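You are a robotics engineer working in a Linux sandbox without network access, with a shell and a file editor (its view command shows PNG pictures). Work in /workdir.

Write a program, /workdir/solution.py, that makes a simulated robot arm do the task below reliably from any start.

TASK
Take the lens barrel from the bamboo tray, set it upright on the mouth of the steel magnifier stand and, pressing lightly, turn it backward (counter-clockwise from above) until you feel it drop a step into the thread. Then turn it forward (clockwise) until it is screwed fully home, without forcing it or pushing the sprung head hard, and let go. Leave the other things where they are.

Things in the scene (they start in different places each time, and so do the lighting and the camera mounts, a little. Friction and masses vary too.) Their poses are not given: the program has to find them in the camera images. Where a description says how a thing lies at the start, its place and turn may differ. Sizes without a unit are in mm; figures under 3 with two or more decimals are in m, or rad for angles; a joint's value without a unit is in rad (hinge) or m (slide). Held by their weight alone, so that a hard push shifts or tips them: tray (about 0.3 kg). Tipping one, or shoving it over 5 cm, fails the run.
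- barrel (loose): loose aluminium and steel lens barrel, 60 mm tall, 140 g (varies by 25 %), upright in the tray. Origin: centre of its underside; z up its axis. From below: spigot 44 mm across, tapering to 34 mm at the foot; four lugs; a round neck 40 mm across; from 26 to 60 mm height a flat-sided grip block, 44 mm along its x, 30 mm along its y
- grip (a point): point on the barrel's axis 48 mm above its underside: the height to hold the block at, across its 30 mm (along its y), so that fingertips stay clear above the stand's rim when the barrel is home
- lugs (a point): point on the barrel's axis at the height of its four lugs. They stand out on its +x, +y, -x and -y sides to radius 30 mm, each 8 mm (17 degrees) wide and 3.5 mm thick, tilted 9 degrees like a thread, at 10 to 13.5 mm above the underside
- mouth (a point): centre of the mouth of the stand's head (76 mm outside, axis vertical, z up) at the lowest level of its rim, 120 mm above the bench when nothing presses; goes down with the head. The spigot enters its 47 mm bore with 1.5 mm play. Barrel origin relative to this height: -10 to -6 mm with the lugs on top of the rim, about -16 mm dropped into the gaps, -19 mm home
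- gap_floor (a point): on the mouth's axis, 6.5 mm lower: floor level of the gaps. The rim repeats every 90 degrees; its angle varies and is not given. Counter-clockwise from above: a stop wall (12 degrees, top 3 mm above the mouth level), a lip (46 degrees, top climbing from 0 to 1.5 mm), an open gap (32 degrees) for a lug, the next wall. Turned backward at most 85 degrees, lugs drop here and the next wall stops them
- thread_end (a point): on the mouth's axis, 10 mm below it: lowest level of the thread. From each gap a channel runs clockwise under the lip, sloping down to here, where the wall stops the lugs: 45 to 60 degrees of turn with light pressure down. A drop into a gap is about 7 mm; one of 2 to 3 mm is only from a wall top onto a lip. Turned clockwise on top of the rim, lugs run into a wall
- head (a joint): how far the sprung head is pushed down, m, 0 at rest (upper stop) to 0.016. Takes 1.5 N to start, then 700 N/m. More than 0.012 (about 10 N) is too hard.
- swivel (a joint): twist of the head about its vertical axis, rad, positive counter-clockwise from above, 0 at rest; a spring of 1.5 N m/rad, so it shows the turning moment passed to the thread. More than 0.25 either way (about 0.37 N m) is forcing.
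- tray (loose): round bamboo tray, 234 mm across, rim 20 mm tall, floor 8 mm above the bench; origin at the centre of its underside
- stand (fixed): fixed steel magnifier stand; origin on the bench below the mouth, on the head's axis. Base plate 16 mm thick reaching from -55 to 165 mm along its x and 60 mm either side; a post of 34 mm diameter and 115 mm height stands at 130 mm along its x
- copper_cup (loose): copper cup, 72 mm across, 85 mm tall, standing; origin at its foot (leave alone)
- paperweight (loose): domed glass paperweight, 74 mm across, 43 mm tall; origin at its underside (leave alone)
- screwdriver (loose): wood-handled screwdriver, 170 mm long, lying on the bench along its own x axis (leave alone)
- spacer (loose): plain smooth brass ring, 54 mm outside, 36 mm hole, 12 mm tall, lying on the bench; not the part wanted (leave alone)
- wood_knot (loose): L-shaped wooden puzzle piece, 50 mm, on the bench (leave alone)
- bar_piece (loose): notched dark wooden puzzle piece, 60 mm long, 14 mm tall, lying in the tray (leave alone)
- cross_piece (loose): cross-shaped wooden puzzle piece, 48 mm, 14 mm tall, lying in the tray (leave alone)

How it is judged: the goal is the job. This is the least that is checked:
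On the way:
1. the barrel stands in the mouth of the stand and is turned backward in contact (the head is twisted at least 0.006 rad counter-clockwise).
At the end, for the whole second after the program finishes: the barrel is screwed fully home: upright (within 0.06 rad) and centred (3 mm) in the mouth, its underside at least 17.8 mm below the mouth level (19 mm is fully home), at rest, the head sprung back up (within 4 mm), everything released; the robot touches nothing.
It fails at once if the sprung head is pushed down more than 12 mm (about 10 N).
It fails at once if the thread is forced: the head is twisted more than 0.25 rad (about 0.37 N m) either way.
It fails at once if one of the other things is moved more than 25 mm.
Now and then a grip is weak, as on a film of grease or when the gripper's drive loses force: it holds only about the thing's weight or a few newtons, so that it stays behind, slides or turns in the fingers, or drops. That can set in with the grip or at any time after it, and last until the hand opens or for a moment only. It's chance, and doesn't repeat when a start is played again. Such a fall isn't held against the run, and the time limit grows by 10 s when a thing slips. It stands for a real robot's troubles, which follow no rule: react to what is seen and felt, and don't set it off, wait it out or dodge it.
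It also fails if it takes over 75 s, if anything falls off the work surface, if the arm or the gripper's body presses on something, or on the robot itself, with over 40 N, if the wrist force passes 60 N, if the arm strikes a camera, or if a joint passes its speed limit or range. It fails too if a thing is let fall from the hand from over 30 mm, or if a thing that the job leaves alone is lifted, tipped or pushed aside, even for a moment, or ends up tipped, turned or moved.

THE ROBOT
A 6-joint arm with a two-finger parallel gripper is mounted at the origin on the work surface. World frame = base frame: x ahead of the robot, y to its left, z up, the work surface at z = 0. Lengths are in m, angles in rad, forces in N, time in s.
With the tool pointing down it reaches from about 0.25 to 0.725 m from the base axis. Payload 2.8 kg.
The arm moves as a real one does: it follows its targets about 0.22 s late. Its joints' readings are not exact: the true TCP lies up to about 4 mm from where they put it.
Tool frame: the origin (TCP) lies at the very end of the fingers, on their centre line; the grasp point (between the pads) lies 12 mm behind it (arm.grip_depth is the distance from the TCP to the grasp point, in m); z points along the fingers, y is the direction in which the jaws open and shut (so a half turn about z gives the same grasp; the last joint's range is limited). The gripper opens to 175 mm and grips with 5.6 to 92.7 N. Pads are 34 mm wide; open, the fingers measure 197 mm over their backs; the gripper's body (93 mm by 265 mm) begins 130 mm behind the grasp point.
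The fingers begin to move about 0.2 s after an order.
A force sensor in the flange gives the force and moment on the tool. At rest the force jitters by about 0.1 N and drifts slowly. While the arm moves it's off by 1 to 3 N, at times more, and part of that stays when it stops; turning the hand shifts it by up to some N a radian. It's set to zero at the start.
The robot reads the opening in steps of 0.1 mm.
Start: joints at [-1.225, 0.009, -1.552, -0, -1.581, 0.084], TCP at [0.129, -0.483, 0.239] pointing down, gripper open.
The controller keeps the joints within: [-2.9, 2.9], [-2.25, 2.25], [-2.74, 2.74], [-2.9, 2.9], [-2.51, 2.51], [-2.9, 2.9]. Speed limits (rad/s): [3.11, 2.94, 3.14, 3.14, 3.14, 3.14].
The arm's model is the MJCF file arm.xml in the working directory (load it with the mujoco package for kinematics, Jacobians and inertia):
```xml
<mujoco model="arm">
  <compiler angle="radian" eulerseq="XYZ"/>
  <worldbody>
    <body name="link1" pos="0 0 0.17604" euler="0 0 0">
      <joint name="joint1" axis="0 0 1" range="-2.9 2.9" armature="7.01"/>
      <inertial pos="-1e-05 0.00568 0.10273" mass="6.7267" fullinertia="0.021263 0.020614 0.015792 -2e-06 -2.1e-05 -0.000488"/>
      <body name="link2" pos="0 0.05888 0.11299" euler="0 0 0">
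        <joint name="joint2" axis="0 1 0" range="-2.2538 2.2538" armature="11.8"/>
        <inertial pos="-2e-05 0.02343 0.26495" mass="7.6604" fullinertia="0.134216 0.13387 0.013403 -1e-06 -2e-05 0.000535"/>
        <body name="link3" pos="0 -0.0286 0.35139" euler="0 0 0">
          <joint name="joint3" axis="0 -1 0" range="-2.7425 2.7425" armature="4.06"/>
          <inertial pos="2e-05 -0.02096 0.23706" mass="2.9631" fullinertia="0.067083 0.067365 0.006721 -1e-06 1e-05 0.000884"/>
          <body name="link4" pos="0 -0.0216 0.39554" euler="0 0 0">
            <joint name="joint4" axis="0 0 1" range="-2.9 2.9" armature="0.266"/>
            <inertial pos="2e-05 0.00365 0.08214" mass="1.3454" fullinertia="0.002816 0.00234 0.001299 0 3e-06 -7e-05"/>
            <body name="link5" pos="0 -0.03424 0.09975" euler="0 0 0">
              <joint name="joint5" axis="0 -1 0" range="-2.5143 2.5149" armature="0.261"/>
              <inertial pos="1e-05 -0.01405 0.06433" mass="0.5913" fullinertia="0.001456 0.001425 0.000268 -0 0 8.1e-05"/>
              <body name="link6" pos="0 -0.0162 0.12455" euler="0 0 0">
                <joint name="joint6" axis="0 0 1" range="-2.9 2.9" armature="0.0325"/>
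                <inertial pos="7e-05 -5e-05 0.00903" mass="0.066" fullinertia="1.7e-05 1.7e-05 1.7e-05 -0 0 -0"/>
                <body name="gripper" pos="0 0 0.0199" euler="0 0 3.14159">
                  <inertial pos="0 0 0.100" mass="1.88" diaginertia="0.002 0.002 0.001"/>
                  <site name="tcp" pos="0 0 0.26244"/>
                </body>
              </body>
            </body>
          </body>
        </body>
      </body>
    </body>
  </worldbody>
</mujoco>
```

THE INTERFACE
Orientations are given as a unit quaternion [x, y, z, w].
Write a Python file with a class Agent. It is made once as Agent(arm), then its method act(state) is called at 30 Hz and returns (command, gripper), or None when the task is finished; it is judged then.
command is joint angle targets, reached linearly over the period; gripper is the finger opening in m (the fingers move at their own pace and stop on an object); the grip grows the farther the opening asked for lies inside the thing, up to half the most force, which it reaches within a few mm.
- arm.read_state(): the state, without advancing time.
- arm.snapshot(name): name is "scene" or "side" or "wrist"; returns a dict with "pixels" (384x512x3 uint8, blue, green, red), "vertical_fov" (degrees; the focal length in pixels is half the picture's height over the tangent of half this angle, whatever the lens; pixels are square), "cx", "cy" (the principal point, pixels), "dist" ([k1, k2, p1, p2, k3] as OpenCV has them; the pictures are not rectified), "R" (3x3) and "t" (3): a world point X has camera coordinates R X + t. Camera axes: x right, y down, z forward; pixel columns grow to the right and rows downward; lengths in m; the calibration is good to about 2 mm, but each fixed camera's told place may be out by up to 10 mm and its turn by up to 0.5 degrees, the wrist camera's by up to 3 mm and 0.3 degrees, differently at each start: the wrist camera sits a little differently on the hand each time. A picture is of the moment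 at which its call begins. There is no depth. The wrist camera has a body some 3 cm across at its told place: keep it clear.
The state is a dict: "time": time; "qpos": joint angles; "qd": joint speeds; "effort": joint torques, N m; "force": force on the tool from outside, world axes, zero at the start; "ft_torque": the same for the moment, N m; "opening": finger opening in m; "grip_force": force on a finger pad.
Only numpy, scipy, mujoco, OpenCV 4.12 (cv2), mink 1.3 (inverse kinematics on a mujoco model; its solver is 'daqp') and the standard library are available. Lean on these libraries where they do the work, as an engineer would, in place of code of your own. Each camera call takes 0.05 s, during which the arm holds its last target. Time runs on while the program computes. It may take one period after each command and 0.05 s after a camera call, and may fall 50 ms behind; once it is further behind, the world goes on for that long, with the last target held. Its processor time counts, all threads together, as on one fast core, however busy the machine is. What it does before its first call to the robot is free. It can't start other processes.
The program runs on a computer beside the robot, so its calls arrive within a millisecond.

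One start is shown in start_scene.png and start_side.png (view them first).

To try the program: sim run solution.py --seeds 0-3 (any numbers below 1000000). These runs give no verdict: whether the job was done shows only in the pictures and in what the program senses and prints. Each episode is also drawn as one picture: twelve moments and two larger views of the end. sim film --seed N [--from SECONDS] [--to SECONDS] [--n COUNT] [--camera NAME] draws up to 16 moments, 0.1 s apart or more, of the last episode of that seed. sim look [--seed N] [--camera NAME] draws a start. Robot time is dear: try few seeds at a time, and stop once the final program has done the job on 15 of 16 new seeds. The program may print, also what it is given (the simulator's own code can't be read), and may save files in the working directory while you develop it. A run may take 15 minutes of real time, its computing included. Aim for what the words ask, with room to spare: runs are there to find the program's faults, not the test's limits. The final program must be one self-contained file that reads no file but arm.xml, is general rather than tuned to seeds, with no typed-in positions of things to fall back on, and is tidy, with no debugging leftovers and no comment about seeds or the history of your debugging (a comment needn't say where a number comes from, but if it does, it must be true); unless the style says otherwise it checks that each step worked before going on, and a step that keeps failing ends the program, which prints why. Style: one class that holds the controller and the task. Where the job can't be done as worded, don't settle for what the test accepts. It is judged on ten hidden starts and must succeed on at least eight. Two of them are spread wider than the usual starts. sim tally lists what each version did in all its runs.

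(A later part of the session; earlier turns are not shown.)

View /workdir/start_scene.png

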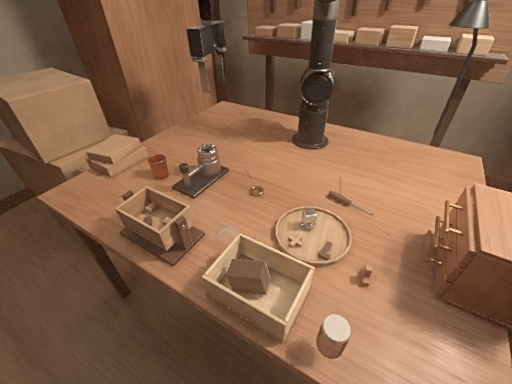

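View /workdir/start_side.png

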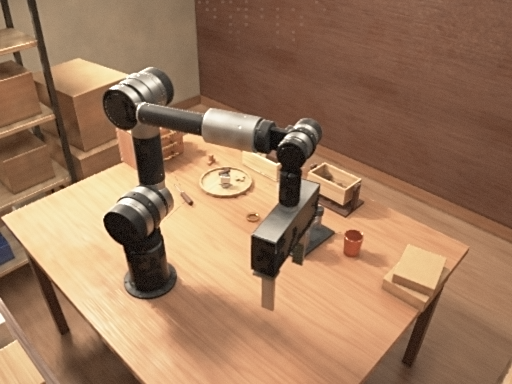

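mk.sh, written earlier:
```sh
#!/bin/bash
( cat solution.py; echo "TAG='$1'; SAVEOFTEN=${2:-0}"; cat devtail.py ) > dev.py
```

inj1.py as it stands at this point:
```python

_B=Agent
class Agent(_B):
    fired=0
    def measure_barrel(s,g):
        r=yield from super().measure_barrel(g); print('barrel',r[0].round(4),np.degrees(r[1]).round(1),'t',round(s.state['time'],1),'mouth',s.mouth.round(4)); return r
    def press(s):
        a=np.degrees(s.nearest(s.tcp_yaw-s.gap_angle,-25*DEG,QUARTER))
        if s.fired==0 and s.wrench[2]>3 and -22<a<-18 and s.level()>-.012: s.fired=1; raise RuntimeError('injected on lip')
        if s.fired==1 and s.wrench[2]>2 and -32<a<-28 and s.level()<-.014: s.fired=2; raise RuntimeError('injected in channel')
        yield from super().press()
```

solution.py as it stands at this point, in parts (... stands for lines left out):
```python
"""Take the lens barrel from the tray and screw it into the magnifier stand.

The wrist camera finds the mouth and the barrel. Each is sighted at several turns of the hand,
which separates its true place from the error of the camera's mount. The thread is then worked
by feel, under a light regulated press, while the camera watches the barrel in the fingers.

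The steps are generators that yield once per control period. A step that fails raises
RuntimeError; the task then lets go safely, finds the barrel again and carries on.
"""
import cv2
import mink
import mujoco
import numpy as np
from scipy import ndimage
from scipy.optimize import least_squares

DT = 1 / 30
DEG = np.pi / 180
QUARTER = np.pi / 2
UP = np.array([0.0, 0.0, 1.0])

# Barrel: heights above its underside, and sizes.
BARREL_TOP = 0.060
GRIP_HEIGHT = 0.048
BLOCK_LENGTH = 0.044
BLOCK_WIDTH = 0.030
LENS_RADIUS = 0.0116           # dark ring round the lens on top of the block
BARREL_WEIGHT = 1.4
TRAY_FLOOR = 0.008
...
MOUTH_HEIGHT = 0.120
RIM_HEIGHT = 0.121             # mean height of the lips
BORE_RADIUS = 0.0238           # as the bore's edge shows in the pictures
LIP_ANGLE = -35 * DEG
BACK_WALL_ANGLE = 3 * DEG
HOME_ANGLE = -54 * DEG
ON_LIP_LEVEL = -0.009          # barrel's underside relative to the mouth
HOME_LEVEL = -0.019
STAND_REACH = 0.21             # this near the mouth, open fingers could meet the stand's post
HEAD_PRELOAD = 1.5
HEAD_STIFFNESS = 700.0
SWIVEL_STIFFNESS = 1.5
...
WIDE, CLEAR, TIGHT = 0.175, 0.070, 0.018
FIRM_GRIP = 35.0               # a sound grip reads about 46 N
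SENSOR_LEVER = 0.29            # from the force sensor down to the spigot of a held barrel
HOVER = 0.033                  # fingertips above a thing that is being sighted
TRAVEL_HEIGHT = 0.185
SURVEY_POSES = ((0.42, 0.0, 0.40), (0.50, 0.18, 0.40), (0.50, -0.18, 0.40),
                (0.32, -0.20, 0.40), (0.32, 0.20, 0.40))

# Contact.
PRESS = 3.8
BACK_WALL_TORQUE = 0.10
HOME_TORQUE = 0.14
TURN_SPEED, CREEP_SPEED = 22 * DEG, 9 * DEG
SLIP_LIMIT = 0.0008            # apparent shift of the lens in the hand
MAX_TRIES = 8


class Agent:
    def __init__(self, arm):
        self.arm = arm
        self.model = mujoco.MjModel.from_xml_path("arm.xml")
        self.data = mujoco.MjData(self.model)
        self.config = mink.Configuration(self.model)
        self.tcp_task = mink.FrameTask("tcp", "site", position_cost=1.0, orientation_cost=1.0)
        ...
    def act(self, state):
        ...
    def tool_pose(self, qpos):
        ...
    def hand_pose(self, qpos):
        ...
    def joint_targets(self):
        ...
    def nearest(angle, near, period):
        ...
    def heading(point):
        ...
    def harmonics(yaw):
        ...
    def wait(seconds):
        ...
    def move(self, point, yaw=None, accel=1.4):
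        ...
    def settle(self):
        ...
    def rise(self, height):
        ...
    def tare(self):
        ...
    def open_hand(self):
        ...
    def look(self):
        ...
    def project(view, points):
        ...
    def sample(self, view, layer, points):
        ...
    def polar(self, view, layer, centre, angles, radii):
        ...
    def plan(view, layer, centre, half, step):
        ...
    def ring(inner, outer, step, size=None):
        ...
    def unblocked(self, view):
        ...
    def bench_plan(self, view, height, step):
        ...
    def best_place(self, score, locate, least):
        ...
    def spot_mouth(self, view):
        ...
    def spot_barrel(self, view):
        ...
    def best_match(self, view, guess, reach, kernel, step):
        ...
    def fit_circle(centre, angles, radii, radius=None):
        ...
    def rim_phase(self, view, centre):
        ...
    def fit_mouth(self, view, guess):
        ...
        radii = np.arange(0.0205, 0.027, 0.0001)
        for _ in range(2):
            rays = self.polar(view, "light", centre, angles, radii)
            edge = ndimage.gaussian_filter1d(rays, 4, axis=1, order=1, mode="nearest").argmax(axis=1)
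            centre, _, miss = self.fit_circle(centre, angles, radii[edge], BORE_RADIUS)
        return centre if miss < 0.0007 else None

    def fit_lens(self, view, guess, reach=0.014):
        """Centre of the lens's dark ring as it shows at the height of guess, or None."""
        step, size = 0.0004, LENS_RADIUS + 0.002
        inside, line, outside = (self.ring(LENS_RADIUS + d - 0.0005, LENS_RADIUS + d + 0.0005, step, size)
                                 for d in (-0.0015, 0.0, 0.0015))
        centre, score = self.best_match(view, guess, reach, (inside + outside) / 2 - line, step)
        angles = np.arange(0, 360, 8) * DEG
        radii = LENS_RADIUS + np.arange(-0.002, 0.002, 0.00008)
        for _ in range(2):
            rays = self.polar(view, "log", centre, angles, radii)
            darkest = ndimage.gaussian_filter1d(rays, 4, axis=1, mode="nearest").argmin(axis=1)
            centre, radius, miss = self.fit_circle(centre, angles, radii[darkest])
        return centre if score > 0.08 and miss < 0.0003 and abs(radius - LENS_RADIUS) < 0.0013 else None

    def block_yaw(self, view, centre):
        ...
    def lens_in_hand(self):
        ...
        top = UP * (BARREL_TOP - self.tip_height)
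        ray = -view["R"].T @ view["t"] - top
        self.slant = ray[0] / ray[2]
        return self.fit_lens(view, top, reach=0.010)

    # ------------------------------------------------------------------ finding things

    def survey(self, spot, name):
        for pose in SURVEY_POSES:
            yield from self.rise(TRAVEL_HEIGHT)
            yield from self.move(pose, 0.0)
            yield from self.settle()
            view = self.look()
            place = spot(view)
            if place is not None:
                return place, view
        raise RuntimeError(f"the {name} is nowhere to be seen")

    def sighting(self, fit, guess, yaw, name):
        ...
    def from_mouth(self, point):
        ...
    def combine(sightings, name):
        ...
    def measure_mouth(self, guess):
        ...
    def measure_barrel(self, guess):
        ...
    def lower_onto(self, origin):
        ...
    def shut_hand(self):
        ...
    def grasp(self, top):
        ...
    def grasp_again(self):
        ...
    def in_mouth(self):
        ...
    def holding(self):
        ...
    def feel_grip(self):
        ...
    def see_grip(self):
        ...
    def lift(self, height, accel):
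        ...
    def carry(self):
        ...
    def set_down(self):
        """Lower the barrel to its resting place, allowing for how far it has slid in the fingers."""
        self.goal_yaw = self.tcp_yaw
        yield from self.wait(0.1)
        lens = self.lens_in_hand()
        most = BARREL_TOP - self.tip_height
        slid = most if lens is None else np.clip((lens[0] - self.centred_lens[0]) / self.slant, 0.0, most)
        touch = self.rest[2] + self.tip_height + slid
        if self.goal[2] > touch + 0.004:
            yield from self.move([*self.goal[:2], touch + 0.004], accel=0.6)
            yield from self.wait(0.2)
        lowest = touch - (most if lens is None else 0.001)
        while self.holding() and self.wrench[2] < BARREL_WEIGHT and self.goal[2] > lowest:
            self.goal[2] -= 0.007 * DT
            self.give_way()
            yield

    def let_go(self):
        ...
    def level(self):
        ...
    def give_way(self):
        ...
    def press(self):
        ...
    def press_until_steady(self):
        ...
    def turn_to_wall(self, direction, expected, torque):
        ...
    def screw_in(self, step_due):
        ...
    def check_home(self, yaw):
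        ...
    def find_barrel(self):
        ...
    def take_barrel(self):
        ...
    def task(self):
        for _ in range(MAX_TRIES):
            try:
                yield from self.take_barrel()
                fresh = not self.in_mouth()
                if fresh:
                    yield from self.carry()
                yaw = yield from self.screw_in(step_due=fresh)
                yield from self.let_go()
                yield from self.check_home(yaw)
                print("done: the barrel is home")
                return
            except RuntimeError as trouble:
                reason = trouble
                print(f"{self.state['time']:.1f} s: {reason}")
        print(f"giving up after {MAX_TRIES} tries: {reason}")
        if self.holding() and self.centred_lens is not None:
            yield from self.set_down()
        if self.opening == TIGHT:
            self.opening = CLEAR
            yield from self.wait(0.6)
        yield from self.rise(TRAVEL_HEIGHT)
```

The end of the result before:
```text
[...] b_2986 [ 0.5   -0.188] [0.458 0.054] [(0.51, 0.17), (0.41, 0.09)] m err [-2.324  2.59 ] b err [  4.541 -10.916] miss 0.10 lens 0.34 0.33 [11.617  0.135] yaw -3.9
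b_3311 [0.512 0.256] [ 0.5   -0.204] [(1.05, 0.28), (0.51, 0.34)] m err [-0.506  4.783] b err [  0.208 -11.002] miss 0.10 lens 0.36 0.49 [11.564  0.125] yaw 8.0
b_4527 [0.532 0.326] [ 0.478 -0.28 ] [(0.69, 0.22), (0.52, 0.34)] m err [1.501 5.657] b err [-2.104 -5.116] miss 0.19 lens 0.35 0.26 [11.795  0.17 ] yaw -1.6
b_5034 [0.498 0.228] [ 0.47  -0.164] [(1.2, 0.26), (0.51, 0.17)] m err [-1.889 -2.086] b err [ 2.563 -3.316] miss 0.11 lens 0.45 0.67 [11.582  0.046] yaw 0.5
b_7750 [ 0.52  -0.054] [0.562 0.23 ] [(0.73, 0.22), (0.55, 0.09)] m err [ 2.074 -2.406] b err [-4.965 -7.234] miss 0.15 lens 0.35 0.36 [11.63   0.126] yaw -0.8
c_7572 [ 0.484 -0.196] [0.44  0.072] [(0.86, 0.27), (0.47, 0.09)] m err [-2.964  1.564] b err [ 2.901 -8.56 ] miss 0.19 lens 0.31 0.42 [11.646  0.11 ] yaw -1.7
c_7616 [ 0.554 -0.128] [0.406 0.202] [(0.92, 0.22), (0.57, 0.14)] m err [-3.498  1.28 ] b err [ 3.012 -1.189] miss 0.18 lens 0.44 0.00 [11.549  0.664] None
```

```bash
cd /workdir; python - <<'E'
s=open('solution.py').read()
def rep(a,b):
    global s
    assert s.count(a)==1,(s.count(a),a); s=s.replace(a,b)
rep("reach=0.014","reach=0.022")
rep('''        if self.goal[2] > touch + 0.004:
            yield from self.move([*self.goal[:2], touch + 0.004], accel=0.6)
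''','''        clear = touch + (0.014 if self.in_mouth() else 0.004)
        if self.goal[2] > clear:
            yield from self.move([*self.goal[:2], clear], accel=0.6)
''')
open('solution.py','w').write(s)
E
cat > inj1.py <<'E'

_B=Agent
class Agent(_B):
    fired=0
    def act(s,st):
        r=super().act(st)
        if r is not None and s.fired==0 and s.opening==TIGHT and s.goal[2]>.10 and not s.in_mouth(): s.fired=.5
        return r
    def feel_grip(s):
        if s.fired==.5: s.fired=1; raise RuntimeError('injected in rise')
        if s.fired==1 and s.in_mouth() and s.goal[2]>.18: s.fired=2; raise RuntimeError('injected over mouth')
        a=np.degrees(s.nearest(s.tcp_yaw-s.gap_angle,-25*DEG,QUARTER))
        if s.fired==2 and s.in_mouth() and s.wrench[2]>2 and -42<a<-38 and s.level()<-.014: s.fired=3; raise RuntimeError('injected in channel')
        super().feel_grip()
E
./mk.sh d; cat dev.py inj1.py > dev1.py; cat dev.py inj2.py > dev2.py; sim run dev1.py --seeds 23-24; sim run dev2.py --seeds 21
```

```text
seed 23: ran (56.53 s)
  peaks (forces smoothed over 0.04 s; joint_speed as a share of its limit): {'wrist_N': 4.96, 'joint_speed': 0.68}
  printed:
    log data/d_7642.pkl
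    18.1 s: injected in rise
    26.6 s: injected over mouth
    32.0 s: the grip went weak
    turned back to the wall; dropped 6.1 mm
    41.3 s: injected in channel
    turned back to the wall; dropped -2.3 mm
    turned 56 degrees forward; sank 2.8 mm
    done: the barrel is home
seed 24: ran (54.35 s)
  peaks (forces smoothed over 0.04 s; joint_speed as a share of its limit): {'wrist_N': 6.86, 'joint_speed': 0.66}
  printed:
    log data/d_8778.pkl
    18.6 s: injected in rise
    26.9 s: injected over mouth
    turned back to the wall; dropped 7.4 mm
    39.0 s: injected in channel
    turned back to the wall; dropped -1.9 mm
    turned 57 degrees forward; sank 3.1 mm
    done: the barrel is home
seed 23 drawn, picture: /workdir/pics/film_26_23.png
seed 24 drawn, picture: /workdir/pics/film_26_24.png
2 run
seed 21: stopped at 75.00 s: out of time (75.0 s)
  peaks (forces smoothed over 0.04 s; joint_speed as a share of its limit): {'wrist_N': 2.63, 'joint_speed': 0.68}
  printed:
    log data/d_9641.pkl
    barrel [ 0.4909 -0.0436  0.008 ] 73.0 t 14.4 mouth [0.5168 0.2833 0.12  ]
    injected drop
    20.2 s: the barrel was lost
    25.0 s: no upright barrel can be made out from close by
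    31.2 s: no upright barrel can be made out from close by
    41.2 s: no upright barrel can be made out from close by
    51.2 s: no upright barrel can be made out from close by
    60.5 s: the upright barrel is nowhere to be seen
    69.2 s: the upright barrel is nowhere to be seen
seed 21 drawn, picture: /workdir/pics/film_27_21.png
1 run
```

```bash
cd /workdir; python - <<'E'
s=open('solution.py').read()
def rep(a,b):
    global s
    assert s.count(a)==1,(s.count(a),a); s=s.replace(a,b)
rep('''    def survey(self, spot, name):
''','''    def survey(self, spot, name):
        """Look over the bench from above until spot finds something; returns its place and the view."""
        if len(self.rejected) >= MAX_REJECTED:
            raise LookupError(f"none of the things found was the {name}")
''')
rep('''raise RuntimeError(f"the {name} is nowhere to be seen")''','''raise LookupError(f"no {name} is to be seen")''')
rep("MAX_TRIES = 8\n","\nMAX_TRIES = 8\nMAX_REJECTED = 3\n")
rep('''                print(f"{self.state['time']:.1f} s: {reason}")
        print(f"giving up after {MAX_TRIES} tries: {reason}")
''','''                print(f"{self.state['time']:.1f} s: {reason}")
            except LookupError as trouble:
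                reason = trouble
                break
        print(f"giving up: {reason}")
''')
rep('''RuntimeError; the task then lets go safely, finds the barrel again and carries on.
''','''RuntimeError; the task then sets the barrel down, takes a new hold and carries on. A search that
finds nothing raises LookupError and ends the task: a barrel that has tipped over is not righted.
''')
rep("# Barrel: heights above its underside, and sizes.","# Barrel; heights are above its underside.")
open('solution.py','w').write(s)
E
sed -n 1,125p solution.py; echo ...; sed -n '/finding things/,$p' solution.py; awk 'length>118' solution.py
```

```bash
cd /workdir; sim run solution.py --seeds 100-107
```

```text
"""Take the lens barrel from the tray and screw it into the magnifier stand.

The wrist camera finds the mouth and the barrel. Each is sighted at several turns of the hand,
which separates its true place from the error of the camera's mount. The thread is then worked
by feel, under a light regulated press, while the camera watches the barrel in the fingers.

The steps are generators that yield once per control period. A step that fails raises
RuntimeError; the task then sets the barrel down, takes a new hold and carries on. A search that
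finds nothing raises LookupError and ends the task: a barrel that has tipped over is not righted.
"""
import cv2
import mink
import mujoco
import numpy as np
from scipy import ndimage
from scipy.optimize import least_squares

DT = 1 / 30
DEG = np.pi / 180
QUARTER = np.pi / 2
UP = np.array([0.0, 0.0, 1.0])

# Barrel; heights are above its underside.
BARREL_TOP = 0.060
GRIP_HEIGHT = 0.048
BLOCK_LENGTH = 0.044
BLOCK_WIDTH = 0.030
LENS_RADIUS = 0.0116           # dark ring round the lens on top of the block
BARREL_WEIGHT = 1.4
TRAY_FLOOR = 0.008

# Stand. Angles are those of a lug, counter-clockwise from the middle of a gap.
MOUTH_HEIGHT = 0.120
RIM_HEIGHT = 0.121             # mean height of the lips
BORE_RADIUS = 0.0238           # as the bore's edge shows in the pictures
LIP_ANGLE = -35 * DEG
BACK_WALL_ANGLE = 3 * DEG
HOME_ANGLE = -54 * DEG
ON_LIP_LEVEL = -0.009          # barrel's underside relative to the mouth
HOME_LEVEL = -0.019
STAND_REACH = 0.21             # this near the mouth, open fingers could meet the stand's post
HEAD_PRELOAD = 1.5
HEAD_STIFFNESS = 700.0
SWIVEL_STIFFNESS = 1.5

# Hand.
WIDE, CLEAR, TIGHT = 0.175, 0.070, 0.018
FIRM_GRIP = 35.0               # a sound grip reads about 46 N
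SENSOR_LEVER = 0.29            # from the force sensor down to the spigot of a held barrel
HOVER = 0.033                  # fingertips above a thing that is being sighted
TRAVEL_HEIGHT = 0.185
SURVEY_POSES = ((0.42, 0.0, 0.40), (0.50, 0.18, 0.40), (0.50, -0.18, 0.40),
                (0.32, -0.20, 0.40), (0.32, 0.20, 0.40))

# Contact.
PRESS = 3.8
BACK_WALL_TORQUE = 0.10
HOME_TORQUE = 0.14
TURN_SPEED, CREEP_SPEED = 22 * DEG, 9 * DEG
SLIP_LIMIT = 0.0008            # apparent shift of the lens in the hand

MAX_TRIES = 8
MAX_REJECTED = 3


class Agent:
    def __init__(self, arm):
        self.arm = arm
        self.model = mujoco.MjModel.from_xml_path("arm.xml")
        self.data = mujoco.MjData(self.model)
        self.config = mink.Configuration(self.model)
        self.tcp_task = mink.FrameTask("tcp", "site", position_cost=1.0, orientation_cost=1.0)
        self.tip_height = GRIP_HEIGHT - arm.grip_depth    # TCP above the held barrel's underside

        self.state = arm.read_state()
        self.config.update(self.state["qpos"])
        self.tcp, self.tcp_yaw = self.hand_pose(self.state["qpos"])
        self.goal, self.goal_yaw, self.opening = self.tcp.copy(), self.tcp_yaw, WIDE

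        self.readings = []                   # (yaw, force, moment) of every period
        self.bias = np.zeros((3, 6))         # sensor offset: terms in 1, cos(yaw), sin(yaw)
        self.wrench = np.zeros(6)            # smoothed, offset removed
        self.mouth = None
        self.gap_angle = None
        self.rejected = []                   # survey finds that did not stand a closer look
        self.tray_error = None               # sighting error of the lens at its known first height
        self.rest = None                     # origin of the barrel where it stood or is to stand next
        self.centred_lens = None             # where the lens shows in a well placed grip
        self.held_lens = None                # where it showed when the fingers last shut
        self.held_width = None
        self.slant = None                    # how far the held lens seems to shift as it sinks by 1
        self.next_watch = 0.0
        self.script = self.task()

    # ------------------------------------------------------------------ controller

    def act(self, state):
        self.state = state
        self.tcp, self.tcp_yaw = self.hand_pose(state["qpos"])
        raw = np.r_[state["force"], state["ft_torque"]]
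        self.readings.append(np.r_[self.tcp_yaw, raw])
        self.wrench += 0.45 * (raw - self.harmonics(self.tcp_yaw) @ self.bias - self.wrench)
        try:
            next(self.script)
        except StopIteration:
            return None
        return self.joint_targets(), self.opening

    def tool_pose(self, qpos):
        self.data.qpos[:] = qpos
        mujoco.mj_kinematics(self.model, self.data)
        site = self.data.site("tcp")
        return site.xpos.copy(), site.xmat.reshape(3, 3).copy()

    def hand_pose(self, qpos):
        """TCP, and the yaw of the tool's x axis, counted on from the arm's heading."""
        tcp, rot = self.tool_pose(qpos)
        return tcp, self.nearest(np.arctan2(rot[1, 0], rot[0, 0]), qpos[0], 2 * np.pi)

    def joint_targets(self):
        rot = mink.SO3.from_z_radians(self.goal_yaw) @ mink.SO3.from_x_radians(np.pi)
        self.tcp_task.set_target(mink.SE3.from_rotation_and_translation(rot, self.goal))
        for _ in range(3):
            step = mink.solve_ik(self.config, [self.tcp_task], 1.0, "daqp", damping=1e-9)
            self.config.integrate_inplace(step, 1.0)
...
    # ------------------------------------------------------------------ finding things

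    def survey(self, spot, name):
        """Look over the bench from above until spot finds something; returns its place and the view."""
        if len(self.rejected) >= MAX_REJECTED:
            raise LookupError(f"none of the things found was the {name}")
        for pose in SURVEY_POSES:
            yield from self.rise(TRAVEL_HEIGHT)
            yield from self.move(pose, 0.0)
            yield from self.settle()
            view = self.look()
            place = spot(view)
            if place is not None:
                return place, view
        raise LookupError(f"no {name} is to be seen")

    def sighting(self, fit, guess, yaw, name):
        """Look from above guess with the hand turned to yaw; returns the view and the fitted centre."""
        height = guess[2] + HOVER
        if self.mouth is not None and self.from_mouth(guess) < STAND_REACH:
            height = max(height, RIM_HEIGHT + HOVER)
        yield from self.move([*guess[:2], height], yaw)
        yield from self.settle()
        for _ in range(3):
            view = self.look()
            centre = fit(view, guess)
            if centre is not None:
                return view, centre
            yield
        self.rejected.append(guess)
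        raise RuntimeError(f"no {name} can be made out from close by")

    def from_mouth(self, point):
        return np.linalg.norm(point[:2] - self.mouth[:2])

    @staticmethod
    def combine(sightings, name):
        """Solve for the true centre and a sighting error that turns with the hand."""
        rows = np.vstack([np.c_[np.eye(2), view["tool"][:2, :2]] for view, _ in sightings])
        seen = np.hstack([centre[:2] for _, centre in sightings])
        solution = np.linalg.lstsq(rows, seen, rcond=None)[0]
        if abs(rows @ solution - seen).max() > 0.001:
            raise RuntimeError(f"the sightings of the {name} disagree")
        return solution[:2], solution[2:]

    def measure_mouth(self, guess):
        """Find the mouth's axis and a gap's angle; the same sweep calibrates the force sensor."""
        sightings, first_reading = [], None
        for turn in (-QUARTER, 0.0, QUARTER):
            sightings.append((yield from self.sighting(self.fit_mouth, guess, self.heading(guess) + turn, "mouth")))
            first_reading = first_reading or len(self.readings) - 3
        self.mouth = np.r_[self.combine(sightings, "mouth")[0], MOUTH_HEIGHT]
        self.gap_angle = np.angle(sum(self.rim_phase(*sighting) for sighting in sightings)) / 4
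        sweep = np.array(self.readings[first_reading:])
        self.bias = np.linalg.lstsq(self.harmonics(sweep[:, 0]), sweep[:, 1:], rcond=None)[0]
        self.bias[:, 2] = sweep[:, 3].mean(), 0.0, 0.0    # the vertical force does not turn with the hand

    def measure_barrel(self, guess):
        """From a rough place of its top, the upright barrel's origin and the yaw to grip it at."""
        heading = self.heading(guess)
        first_yaw = np.clip(self.goal_yaw, heading - QUARTER, heading + QUARTER)
        if np.linalg.norm(self.goal[:2] - guess[:2]) > 0.03:
            yield from self.rise(TRAVEL_HEIGHT)
            yield from self.move([*guess[:2], max(TRAVEL_HEIGHT, guess[2] + HOVER)], first_yaw)
        self.opening = CLEAR
        sightings = [(yield from self.sighting(self.fit_lens, guess, first_yaw, "upright barrel"))]
        yaw = self.nearest(self.block_yaw(*sightings[0]), heading, np.pi)
        aside = [yaw - np.copysign(QUARTER, yaw - heading)] if abs(yaw - first_yaw) < 60 * DEG else []
        for turn in aside + [yaw]:
            sightings.append((yield from self.sighting(self.fit_lens, guess, turn, "upright barrel")))
        final_yaw = self.nearest(self.block_yaw(*sightings[-1]), yaw, np.pi)
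        if abs(final_yaw - yaw) > 12 * DEG:
            raise RuntimeError("the barrel's turn is unclear")
        centre, error = self.combine(sightings, "barrel")
        if self.tray_error is None:
            self.tray_error = error
        # The camera looks on at a slant, so a lens at another height than guessed changes the error.
        view = sightings[-1][0]
        ray = view["tool"].T @ (view["eye"] - guess)
        higher = (error[0] - self.tray_error[0]) * ray[2] / ray[0]
        return np.r_[centre, guess[2] + higher - BARREL_TOP], (yaw + final_yaw) / 2

    # ------------------------------------------------------------------ holding the barrel

    def lower_onto(self, origin):
        """Bring the open fingers down beside the block."""
        yield from self.tare()
        for _ in self.move(origin + self.tip_height * UP, accel=0.3):
            if self.wrench[2] > 6.0:
                self.goal = self.tcp + 0.003 * UP
                raise RuntimeError("the fingers met something on the way down")
            yield
        yield from self.settle()

    def shut_hand(self):
        yield from self.tare()
        self.bias[0, 2] -= BARREL_WEIGHT    # from here on the vertical force is that on the barrel's seat
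        self.opening = TIGHT
        widths = []
        while len(widths) < 75 and not (len(widths) > 12 and np.ptp(widths[-5:]) < 0.00015):
            widths.append(self.state["opening"])
            yield
        if abs(widths[-1] - BLOCK_WIDTH) > 0.0025:
            raise RuntimeError(f"the fingers shut to {1000 * widths[-1]:.1f} mm, not on the block")
        self.held_width, self.held_lens = widths[-1], self.lens_in_hand()
        if self.held_lens is None:
            raise RuntimeError("the lens does not show between the fingers")

    def grasp(self, top):
        """Measure the barrel whose top is roughly at top, and take hold of it."""
        origin, yaw = yield from self.measure_barrel(top)
        if self.from_mouth(origin) < 0.004:
            origin[:2] = self.mouth[:2]
        yield from self.move([*origin[:2], self.goal[2]], yaw)
        yield from self.lower_onto(origin)
        self.centred_lens = None
        self.rest = origin
        yield from self.shut_hand()
        self.centred_lens = self.held_lens

    def grasp_again(self):
        """Take a new hold of the barrel that was just set down between the fingers."""
        yield from self.lower_onto(self.rest)
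        lens = self.lens_in_hand()
        if lens is None:
            raise RuntimeError("the barrel no longer stands between the fingers")
        if not self.in_mouth():
            self.rest = self.rest + mink.SO3.from_z_radians(self.tcp_yaw).apply(lens - self.centred_lens)
            yield from self.move(self.rest + self.tip_height * UP)
        yield from self.shut_hand()

    def in_mouth(self):
        return self.from_mouth(self.rest) < 0.004

    def holding(self):
        return self.opening == TIGHT and self.state["opening"] > BLOCK_WIDTH - 0.005

    def feel_grip(self):
        if not self.holding():
            raise RuntimeError("the barrel was lost")
        if abs(self.state["opening"] - self.held_width) > 0.0015:
            raise RuntimeError("the barrel turned in the fingers")
        if self.state["grip_force"] < FIRM_GRIP:
            raise RuntimeError("the grip went weak")

    def see_grip(self):
        self.feel_grip()
        self.next_watch = self.state["time"] + 0.45
        for _ in range(2):
            lens = self.lens_in_hand()
            if lens is not None and np.linalg.norm(lens - self.held_lens) < SLIP_LIMIT:
                return
        raise RuntimeError("the barrel slid in the fingers")

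    def lift(self, height, accel):
        for _ in self.move([*self.goal[:2], height], accel=accel):
            self.feel_grip()
            yield
        yield from self.wait(0.2)
        self.see_grip()

    def carry(self):
        """Lift the barrel and bring it over the mouth, its lugs above the middle of the lips."""
        yield from self.lift(self.goal[2] + 0.012, accel=0.3)
        yield from self.lift(max(TRAVEL_HEIGHT, self.goal[2]), accel=0.8)
        # Once under way, the mouth is the place to set the barrel down, even from a failing grip.
        self.rest = self.mouth + ON_LIP_LEVEL * UP
        yaw = self.nearest(self.gap_angle + LIP_ANGLE, self.heading(self.mouth) - 10 * DEG, QUARTER)
        for _ in self.move([*self.mouth[:2], self.goal[2]], yaw, accel=0.9):
            if not self.holding():
                raise RuntimeError("the barrel was lost")
            yield
        yield from self.wait(0.2)
        self.see_grip()
        yield from self.move(self.mouth + (self.tip_height + 0.009) * UP, accel=0.4)
        yield from self.settle()
        yield from self.tare()

    def set_down(self):
        """Lower the barrel to its resting place, allowing for how far it has slid in the fingers."""
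        self.goal_yaw = self.tcp_yaw
        yield from self.wait(0.1)
        lens = self.lens_in_hand()
        most = BARREL_TOP - self.tip_height
        slid = most if lens is None else np.clip((lens[0] - self.centred_lens[0]) / self.slant, 0.0, most)
        touch = self.rest[2] + self.tip_height + slid
        clear = touch + (0.014 if self.in_mouth() else 0.004)
        if self.goal[2] > clear:
            yield from self.move([*self.goal[:2], clear], accel=0.6)
            yield from self.wait(0.2)
        lowest = touch - (most if lens is None else 0.001)
        while self.holding() and self.wrench[2] < BARREL_WEIGHT and self.goal[2] > lowest:
            self.goal[2] -= 0.007 * DT
            self.give_way()
            yield

    def let_go(self):
        """Ease off the press and open the hand."""
        self.goal[2] = self.tcp[2] + np.clip(self.wrench[2] - HEAD_PRELOAD, 0, 4) / HEAD_STIFFNESS
        yield from self.wait(0.25)
        yield from self.open_hand()

    # ------------------------------------------------------------------ working the thread

    def level(self):
        """Height of the held barrel's underside over the mouth, allowing for the head's travel."""
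        travel = max(self.wrench[2] - HEAD_PRELOAD, 0.0) / HEAD_STIFFNESS
        return self.tcp[2] - self.tip_height - MOUTH_HEIGHT + travel

    def give_way(self):
        """Yield to sideways force, which the moments show more cleanly than the forces do."""
        force = np.array([-self.wrench[4], self.wrench[3]]) / SENSOR_LEVER
        size = np.linalg.norm(force)
        if size > 0.7:
            self.goal[:2] += force / size * min(0.0006 * (size - 0.7), 0.004) * DT

    def press(self):
        """One period of regulating the downward press."""
        if self.state["time"] > self.next_watch:
            self.see_grip()
            self.rest[2] = MOUTH_HEIGHT + np.clip(self.level(), HOME_LEVEL, ON_LIP_LEVEL)
        self.feel_grip()
        self.goal[2] -= np.clip(1.8 * (PRESS - self.wrench[2]) / HEAD_STIFFNESS, -0.02, 0.01) * DT
        self.give_way()
        if self.tcp[2] - self.tip_height - MOUTH_HEIGHT < HOME_LEVEL - 0.013:
            raise RuntimeError("the hand sank below the end of the thread")
        yield

    def press_until_steady(self):
        """Press until the force is reached and kept; returns the barrel's level."""
        levels = []
        for _ in range(round(5 / DT)):
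            yield from self.press()
            levels = levels + [self.level()] if abs(self.wrench[2] - PRESS) < 0.9 else []
            if len(levels) >= 8:
                return np.mean(levels[-5:])
        raise RuntimeError("the barrel finds no steady seat")

    def turn_to_wall(self, direction, expected, torque):
        """Turn under the press until a wall resists with torque; returns the yaw of the wall."""
        while direction * (self.goal_yaw - expected) < 22 * DEG:
            resistance = -direction * self.wrench[5]
            if resistance > torque:
                wall = self.tcp_yaw - direction * resistance / SWIVEL_STIFFNESS
                self.goal_yaw = self.tcp_yaw
                return wall
            near = direction * (expected - self.goal_yaw) < 3 * DEG or resistance > 0.7 * torque
            self.goal_yaw += direction * (CREEP_SPEED if near else TURN_SPEED) * DT
            yield from self.press()
        raise RuntimeError("no wall stopped the lugs")

    def screw_in(self, step_due):
        """Seat the barrel, turn it back into the gaps and forward to the end of the thread."""
        seated = yield from self.press_until_steady()
        if step_due and abs(seated - ON_LIP_LEVEL) > 0.005:
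            raise RuntimeError(f"the barrel came to rest at {1000 * seated:.1f} mm, not on the lips")

        gap = self.nearest(self.gap_angle, self.tcp_yaw + 27 * DEG, QUARTER)
        back_wall = yield from self.turn_to_wall(1, gap + BACK_WALL_ANGLE, BACK_WALL_TORQUE)
        if abs(back_wall - gap - BACK_WALL_ANGLE) > 9 * DEG:
            raise RuntimeError("the barrel stuck while turning backward")
        self.goal_yaw = back_wall - 2 * DEG
        dropped = yield from self.press_until_steady()
        print(f"turned back to the wall; dropped {1000 * (seated - dropped):.1f} mm")
        if step_due and seated - dropped < 0.0045:
            raise RuntimeError("the barrel did not drop into the thread")

        end_wall = yield from self.turn_to_wall(-1, back_wall + HOME_ANGLE - BACK_WALL_ANGLE, HOME_TORQUE)
        self.goal_yaw = end_wall
        for _ in range(12):
            yield from self.press()
        home = yield from self.press_until_steady()
        self.see_grip()
        print(f"turned {(back_wall - end_wall) / DEG:.0f} degrees forward; sank {1000 * (dropped - home):.1f} mm")
        if back_wall - end_wall < 50 * DEG or dropped - home < 0.001:
            raise RuntimeError("the barrel stopped short of home")
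        return end_wall

    # ------------------------------------------------------------------ the task

    def check_home(self, yaw):
        """With the hand clear, see that the barrel stayed in the mouth, turned as it was left."""
        top = self.mouth + (HOME_LEVEL + BARREL_TOP) * UP
        view, centre = yield from self.sighting(self.fit_lens, top, yaw, "barrel in the mouth")
        if abs(self.nearest(self.block_yaw(view, centre), yaw, np.pi) - yaw) > 15 * DEG:
            raise RuntimeError("the barrel did not stay home")

    def find_barrel(self):
        """Rough place of the barrel's top: where it last stood if the hand is there and sees it, else by survey."""
        if self.rest is not None and np.linalg.norm(self.goal[:2] - self.rest[:2]) < 0.02:
            top = self.rest + BARREL_TOP * UP
            yield from self.move([*top[:2], max(self.goal[2], top[2] + HOVER)], accel=0.6)
            yield from self.settle()
            lens = self.fit_lens(self.look(), top)
            if lens is not None:
                return lens
        top, _ = yield from self.survey(self.spot_barrel, "upright barrel")
        return top

    def take_barrel(self):
        """Get a fresh hold of the barrel, from whatever state the last try left."""
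        if self.holding() and self.centred_lens is not None:
            yield from self.set_down()
            if self.holding():
                yield from self.let_go()
                yield from self.grasp_again()
                return
        if self.opening == TIGHT:
            yield from self.open_hand()
        top = None
        if self.mouth is None:
            guess, view = yield from self.survey(self.spot_mouth, "mouth")
            yield from self.measure_mouth(guess)
            top = self.spot_barrel(view)
        if top is None:
            top = yield from self.find_barrel()
        yield from self.grasp(top)

    def task(self):
        for _ in range(MAX_TRIES):
            try:
                yield from self.take_barrel()
                fresh = not self.in_mouth()
                if fresh:
                    yield from self.carry()
                yaw = yield from self.screw_in(step_due=fresh)
                yield from self.let_go()
                yield from self.check_home(yaw)
                print("done: the barrel is home")
                return
            except RuntimeError as trouble:
                reason = trouble
                print(f"{self.state['time']:.1f} s: {reason}")
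            except LookupError as trouble:
                reason = trouble
                break
        print(f"giving up: {reason}")
        if self.holding() and self.centred_lens is not None:
            yield from self.set_down()
        if self.opening == TIGHT:
            self.opening = CLEAR
            yield from self.wait(0.6)
        yield from self.rise(TRAVEL_HEIGHT)
```

```text
seed 100: ran (35.77 s)
  peaks (forces smoothed over 0.04 s; joint_speed as a share of its limit): {'wrist_N': 3.15, 'joint_speed': 0.67}
  printed:
    turned back to the wall; dropped 6.8 mm
    turned 56 degrees forward; sank 3.7 mm
    done: the barrel is home
seed 101: ran (33.83 s)
  peaks (forces smoothed over 0.04 s; joint_speed as a share of its limit): {'wrist_N': 3.29, 'joint_speed': 0.68}
  printed:
    turned back to the wall; dropped 8.2 mm
    turned 56 degrees forward; sank 2.8 mm
    done: the barrel is home
seed 102: ran (36.3 s)
  peaks (forces smoothed over 0.04 s; joint_speed as a share of its limit): {'wrist_N': 2.99, 'joint_speed': 0.68}
  printed:
    turned back to the wall; dropped 7.3 mm
    turned 57 degrees forward; sank 2.9 mm
    done: the barrel is home
seed 103: ran (36.25 s)
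  peaks (forces smoothed over 0.04 s; joint_speed as a share of its limit): {'wrist_N': 3.01, 'joint_speed': 0.67}
  printed:
    turned back to the wall; dropped 7.1 mm
    turned 57 degrees forward; sank 3.7 mm
    done: the barrel is home
seed 104: ran (36.58 s)
  peaks (forces smoothed over 0.04 s; joint_speed as a share of its limit): {'wrist_N': 3.72, 'joint_speed': 0.66}
  printed:
    15.3 s: the grip went weak
    turned back to the wall; dropped 7.4 mm
    turned 56 degrees forward; sank 2.9 mm
    done: the barrel is home
seed 105: ran (38.92 s)
  peaks (forces smoothed over 0.04 s; joint_speed as a share of its limit): {'wrist_N': 2.85, 'joint_speed': 0.65}
  printed:
    16.2 s: the grip went weak
    turned back to the wall; dropped 7.4 mm
    turned 56 degrees forward; sank 2.9 mm
    done: the barrel is home
seed 106: ran (34.0 s)
  peaks (forces smoothed over 0.04 s; joint_speed as a share of its limit): {'wrist_N': 3.84, 'joint_speed': 0.69}
  printed:
    turned back to the wall; dropped 7.3 mm
    turned 57 degrees forward; sank 2.6 mm
    done: the barrel is home
seed 107: ran (36.47 s)
  peaks (forces smoothed over 0.04 s; joint_speed as a share of its limit): {'wrist_N': 3.03, 'joint_speed': 0.68}
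  printed:
    turned back to the wall; dropped 7.5 mm
    turned 57 degrees forward; sank 2.8 mm
    done: the barrel is home
seed 100 drawn, picture: /workdir/pics/film_35_100.png
seed 101 drawn, picture: /workdir/pics/film_35_101.png
seed 102 drawn, picture: /workdir/pics/film_35_102.png
seed 103 drawn, picture: /workdir/pics/film_35_103.png
seed 104 drawn, picture: /workdir/pics/film_35_104.png
seed 105 drawn, picture: /workdir/pics/film_35_105.png
seed 106 drawn, picture: /workdir/pics/film_35_106.png
seed 107 drawn, picture: /workdir/pics/film_35_107.png
8 run
```

```bash
cd /workdir; sim run solution.py --seeds 108-115 | grep -v drawn; python - <<'E'
import cv2,glob,numpy as np
im=[]
for s in range(100,116):
    f=sorted(glob.glob(f'pics/film_*_{s}.png'))[-1]; a=cv2.imread(f)[675:,:600]
    a=cv2.resize(a[150:310,225:385],None,fx=2.4,fy=2.4,interpolation=cv2.INTER_CUBIC); cv2.putText(a,str(s),(5,20),0,.7,(0,255,255),2); im.append(a)
cv2.imwrite('m.png',np.vstack([np.hstack(im[i:i+4]) for i in range(0,16,4)]))
E
sim tally
```

View /workdir/m.png

```text
seed 108: ran (34.0 s)
  peaks (forces smoothed over 0.04 s; joint_speed as a share of its limit): {'wrist_N': 3.5, 'joint_speed': 0.65}
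  printed:
    turned back to the wall; dropped 6.7 mm
    turned 57 degrees forward; sank 3.0 mm
    done: the barrel is home
seed 109: ran (34.33 s)
  peaks (forces smoothed over 0.04 s; joint_speed as a share of its limit): {'wrist_N': 3.07, 'joint_speed': 0.67}
  printed:
    turned back to the wall; dropped 6.7 mm
    turned 56 degrees forward; sank 3.7 mm
    done: the barrel is home
seed 110: ran (36.33 s)
  peaks (forces smoothed over 0.04 s; joint_speed as a share of its limit): {'wrist_N': 2.98, 'joint_speed': 0.68}
  printed:
    turned back to the wall; dropped 7.3 mm
    turned 56 degrees forward; sank 2.8 mm
    done: the barrel is home
seed 111: ran (35.28 s)
  peaks (forces smoothed over 0.04 s; joint_speed as a share of its limit): {'wrist_N': 3.81, 'joint_speed': 0.67}
  printed:
    turned back to the wall; dropped 6.8 mm
    turned 56 degrees forward; sank 3.0 mm
    done: the barrel is home
seed 112: ran (35.98 s)
  peaks (forces smoothed over 0.04 s; joint_speed as a share of its limit): {'wrist_N': 3.46, 'joint_speed': 0.68}
  printed:
    turned back to the wall; dropped 6.8 mm
    turned 57 degrees forward; sank 2.4 mm
    done: the barrel is home
seed 113: ran (33.33 s)
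  peaks (forces smoothed over 0.04 s; joint_speed as a share of its limit): {'wrist_N': 3.69, 'joint_speed': 0.66}
  printed:
    turned back to the wall; dropped 6.6 mm
    turned 55 degrees forward; sank 4.6 mm
    done: the barrel is home
seed 114: ran (35.53 s)
  peaks (forces smoothed over 0.04 s; joint_speed as a share of its limit): {'wrist_N': 3.46, 'joint_speed': 0.65}
  printed:
    turned back to the wall; dropped 7.3 mm
    turned 57 degrees forward; sank 3.6 mm
    done: the barrel is home
seed 115: ran (36.83 s)
  peaks (forces smoothed over 0.04 s; joint_speed as a share of its limit): {'wrist_N': 3.8, 'joint_speed': 0.67}
  printed:
    turned back to the wall; dropped 7.4 mm
    turned 57 degrees forward; sank 2.7 mm
    done: the barrel is home
8 run
version 1, probe0.py: 2 runs, on seeds 0-1; peak wrist force 0 N, highest fall 0 mm, largest shift of a thing to be left alone 0 mm
version 2, probe1.py: 4 runs, on seeds 0-3; peak wrist force 2 N, highest fall 0 mm, largest shift of a thing to be left alone 0 mm
version 3, probe2.py: 5 runs, on seeds 4-8; peak wrist force 3 N, highest fall 0 mm, largest shift of a thing to be left alone 0 mm
version 4, dev.py: 2 runs, on seeds 0-1; peak wrist force 3 N, highest fall 0 mm, largest shift of a thing to be left alone 0 mm
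version 5, dev.py: 8 runs, on seeds 10-17; peak wrist force 4 N, highest fall 0 mm, largest shift of a thing to be left alone 0 mm
version 6, dev1.py: 1 runs, on seeds 20; peak wrist force 6 N, highest fall 0 mm, largest shift of a thing to be left alone 0 mm
version 7, dev2.py: 2 runs, on seeds 21-22; peak wrist force 61 N, highest fall 101 mm, largest shift of a thing to be left alone 2 mm
version 8, dev1.py: 2 runs, on seeds 23-24; peak wrist force 7 N, highest fall 0 mm, largest shift of a thing to be left alone 0 mm
version 9, dev2.py: 1 runs, on seeds 21; peak wrist force 3 N, highest fall 113 mm, largest shift of a thing to be left alone 1 mm
version 10, solution.py as it stands: 16 runs, on seeds 100-115; peak wrist force 4 N, highest fall 0 mm, largest shift of a thing to be left alone 0 mm
```

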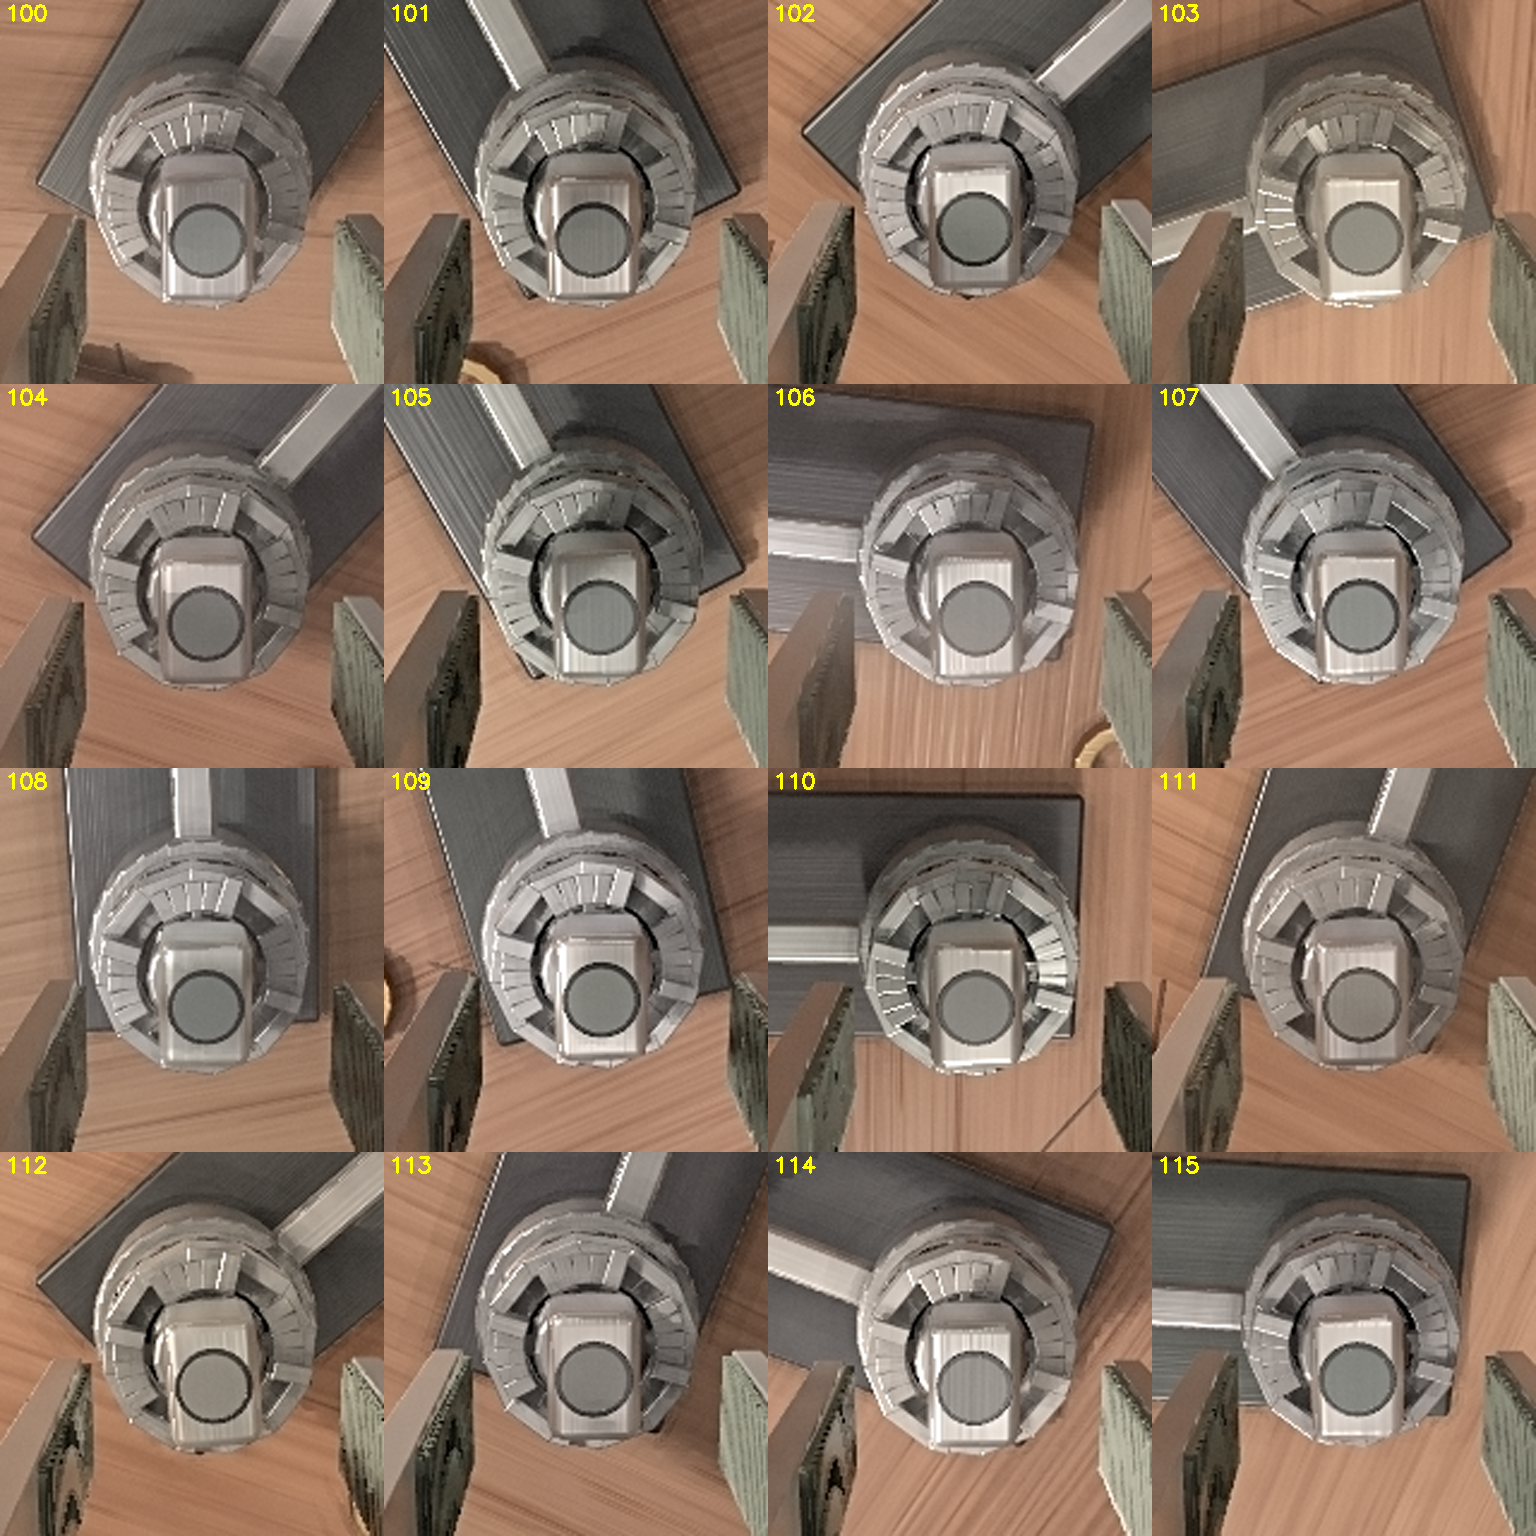

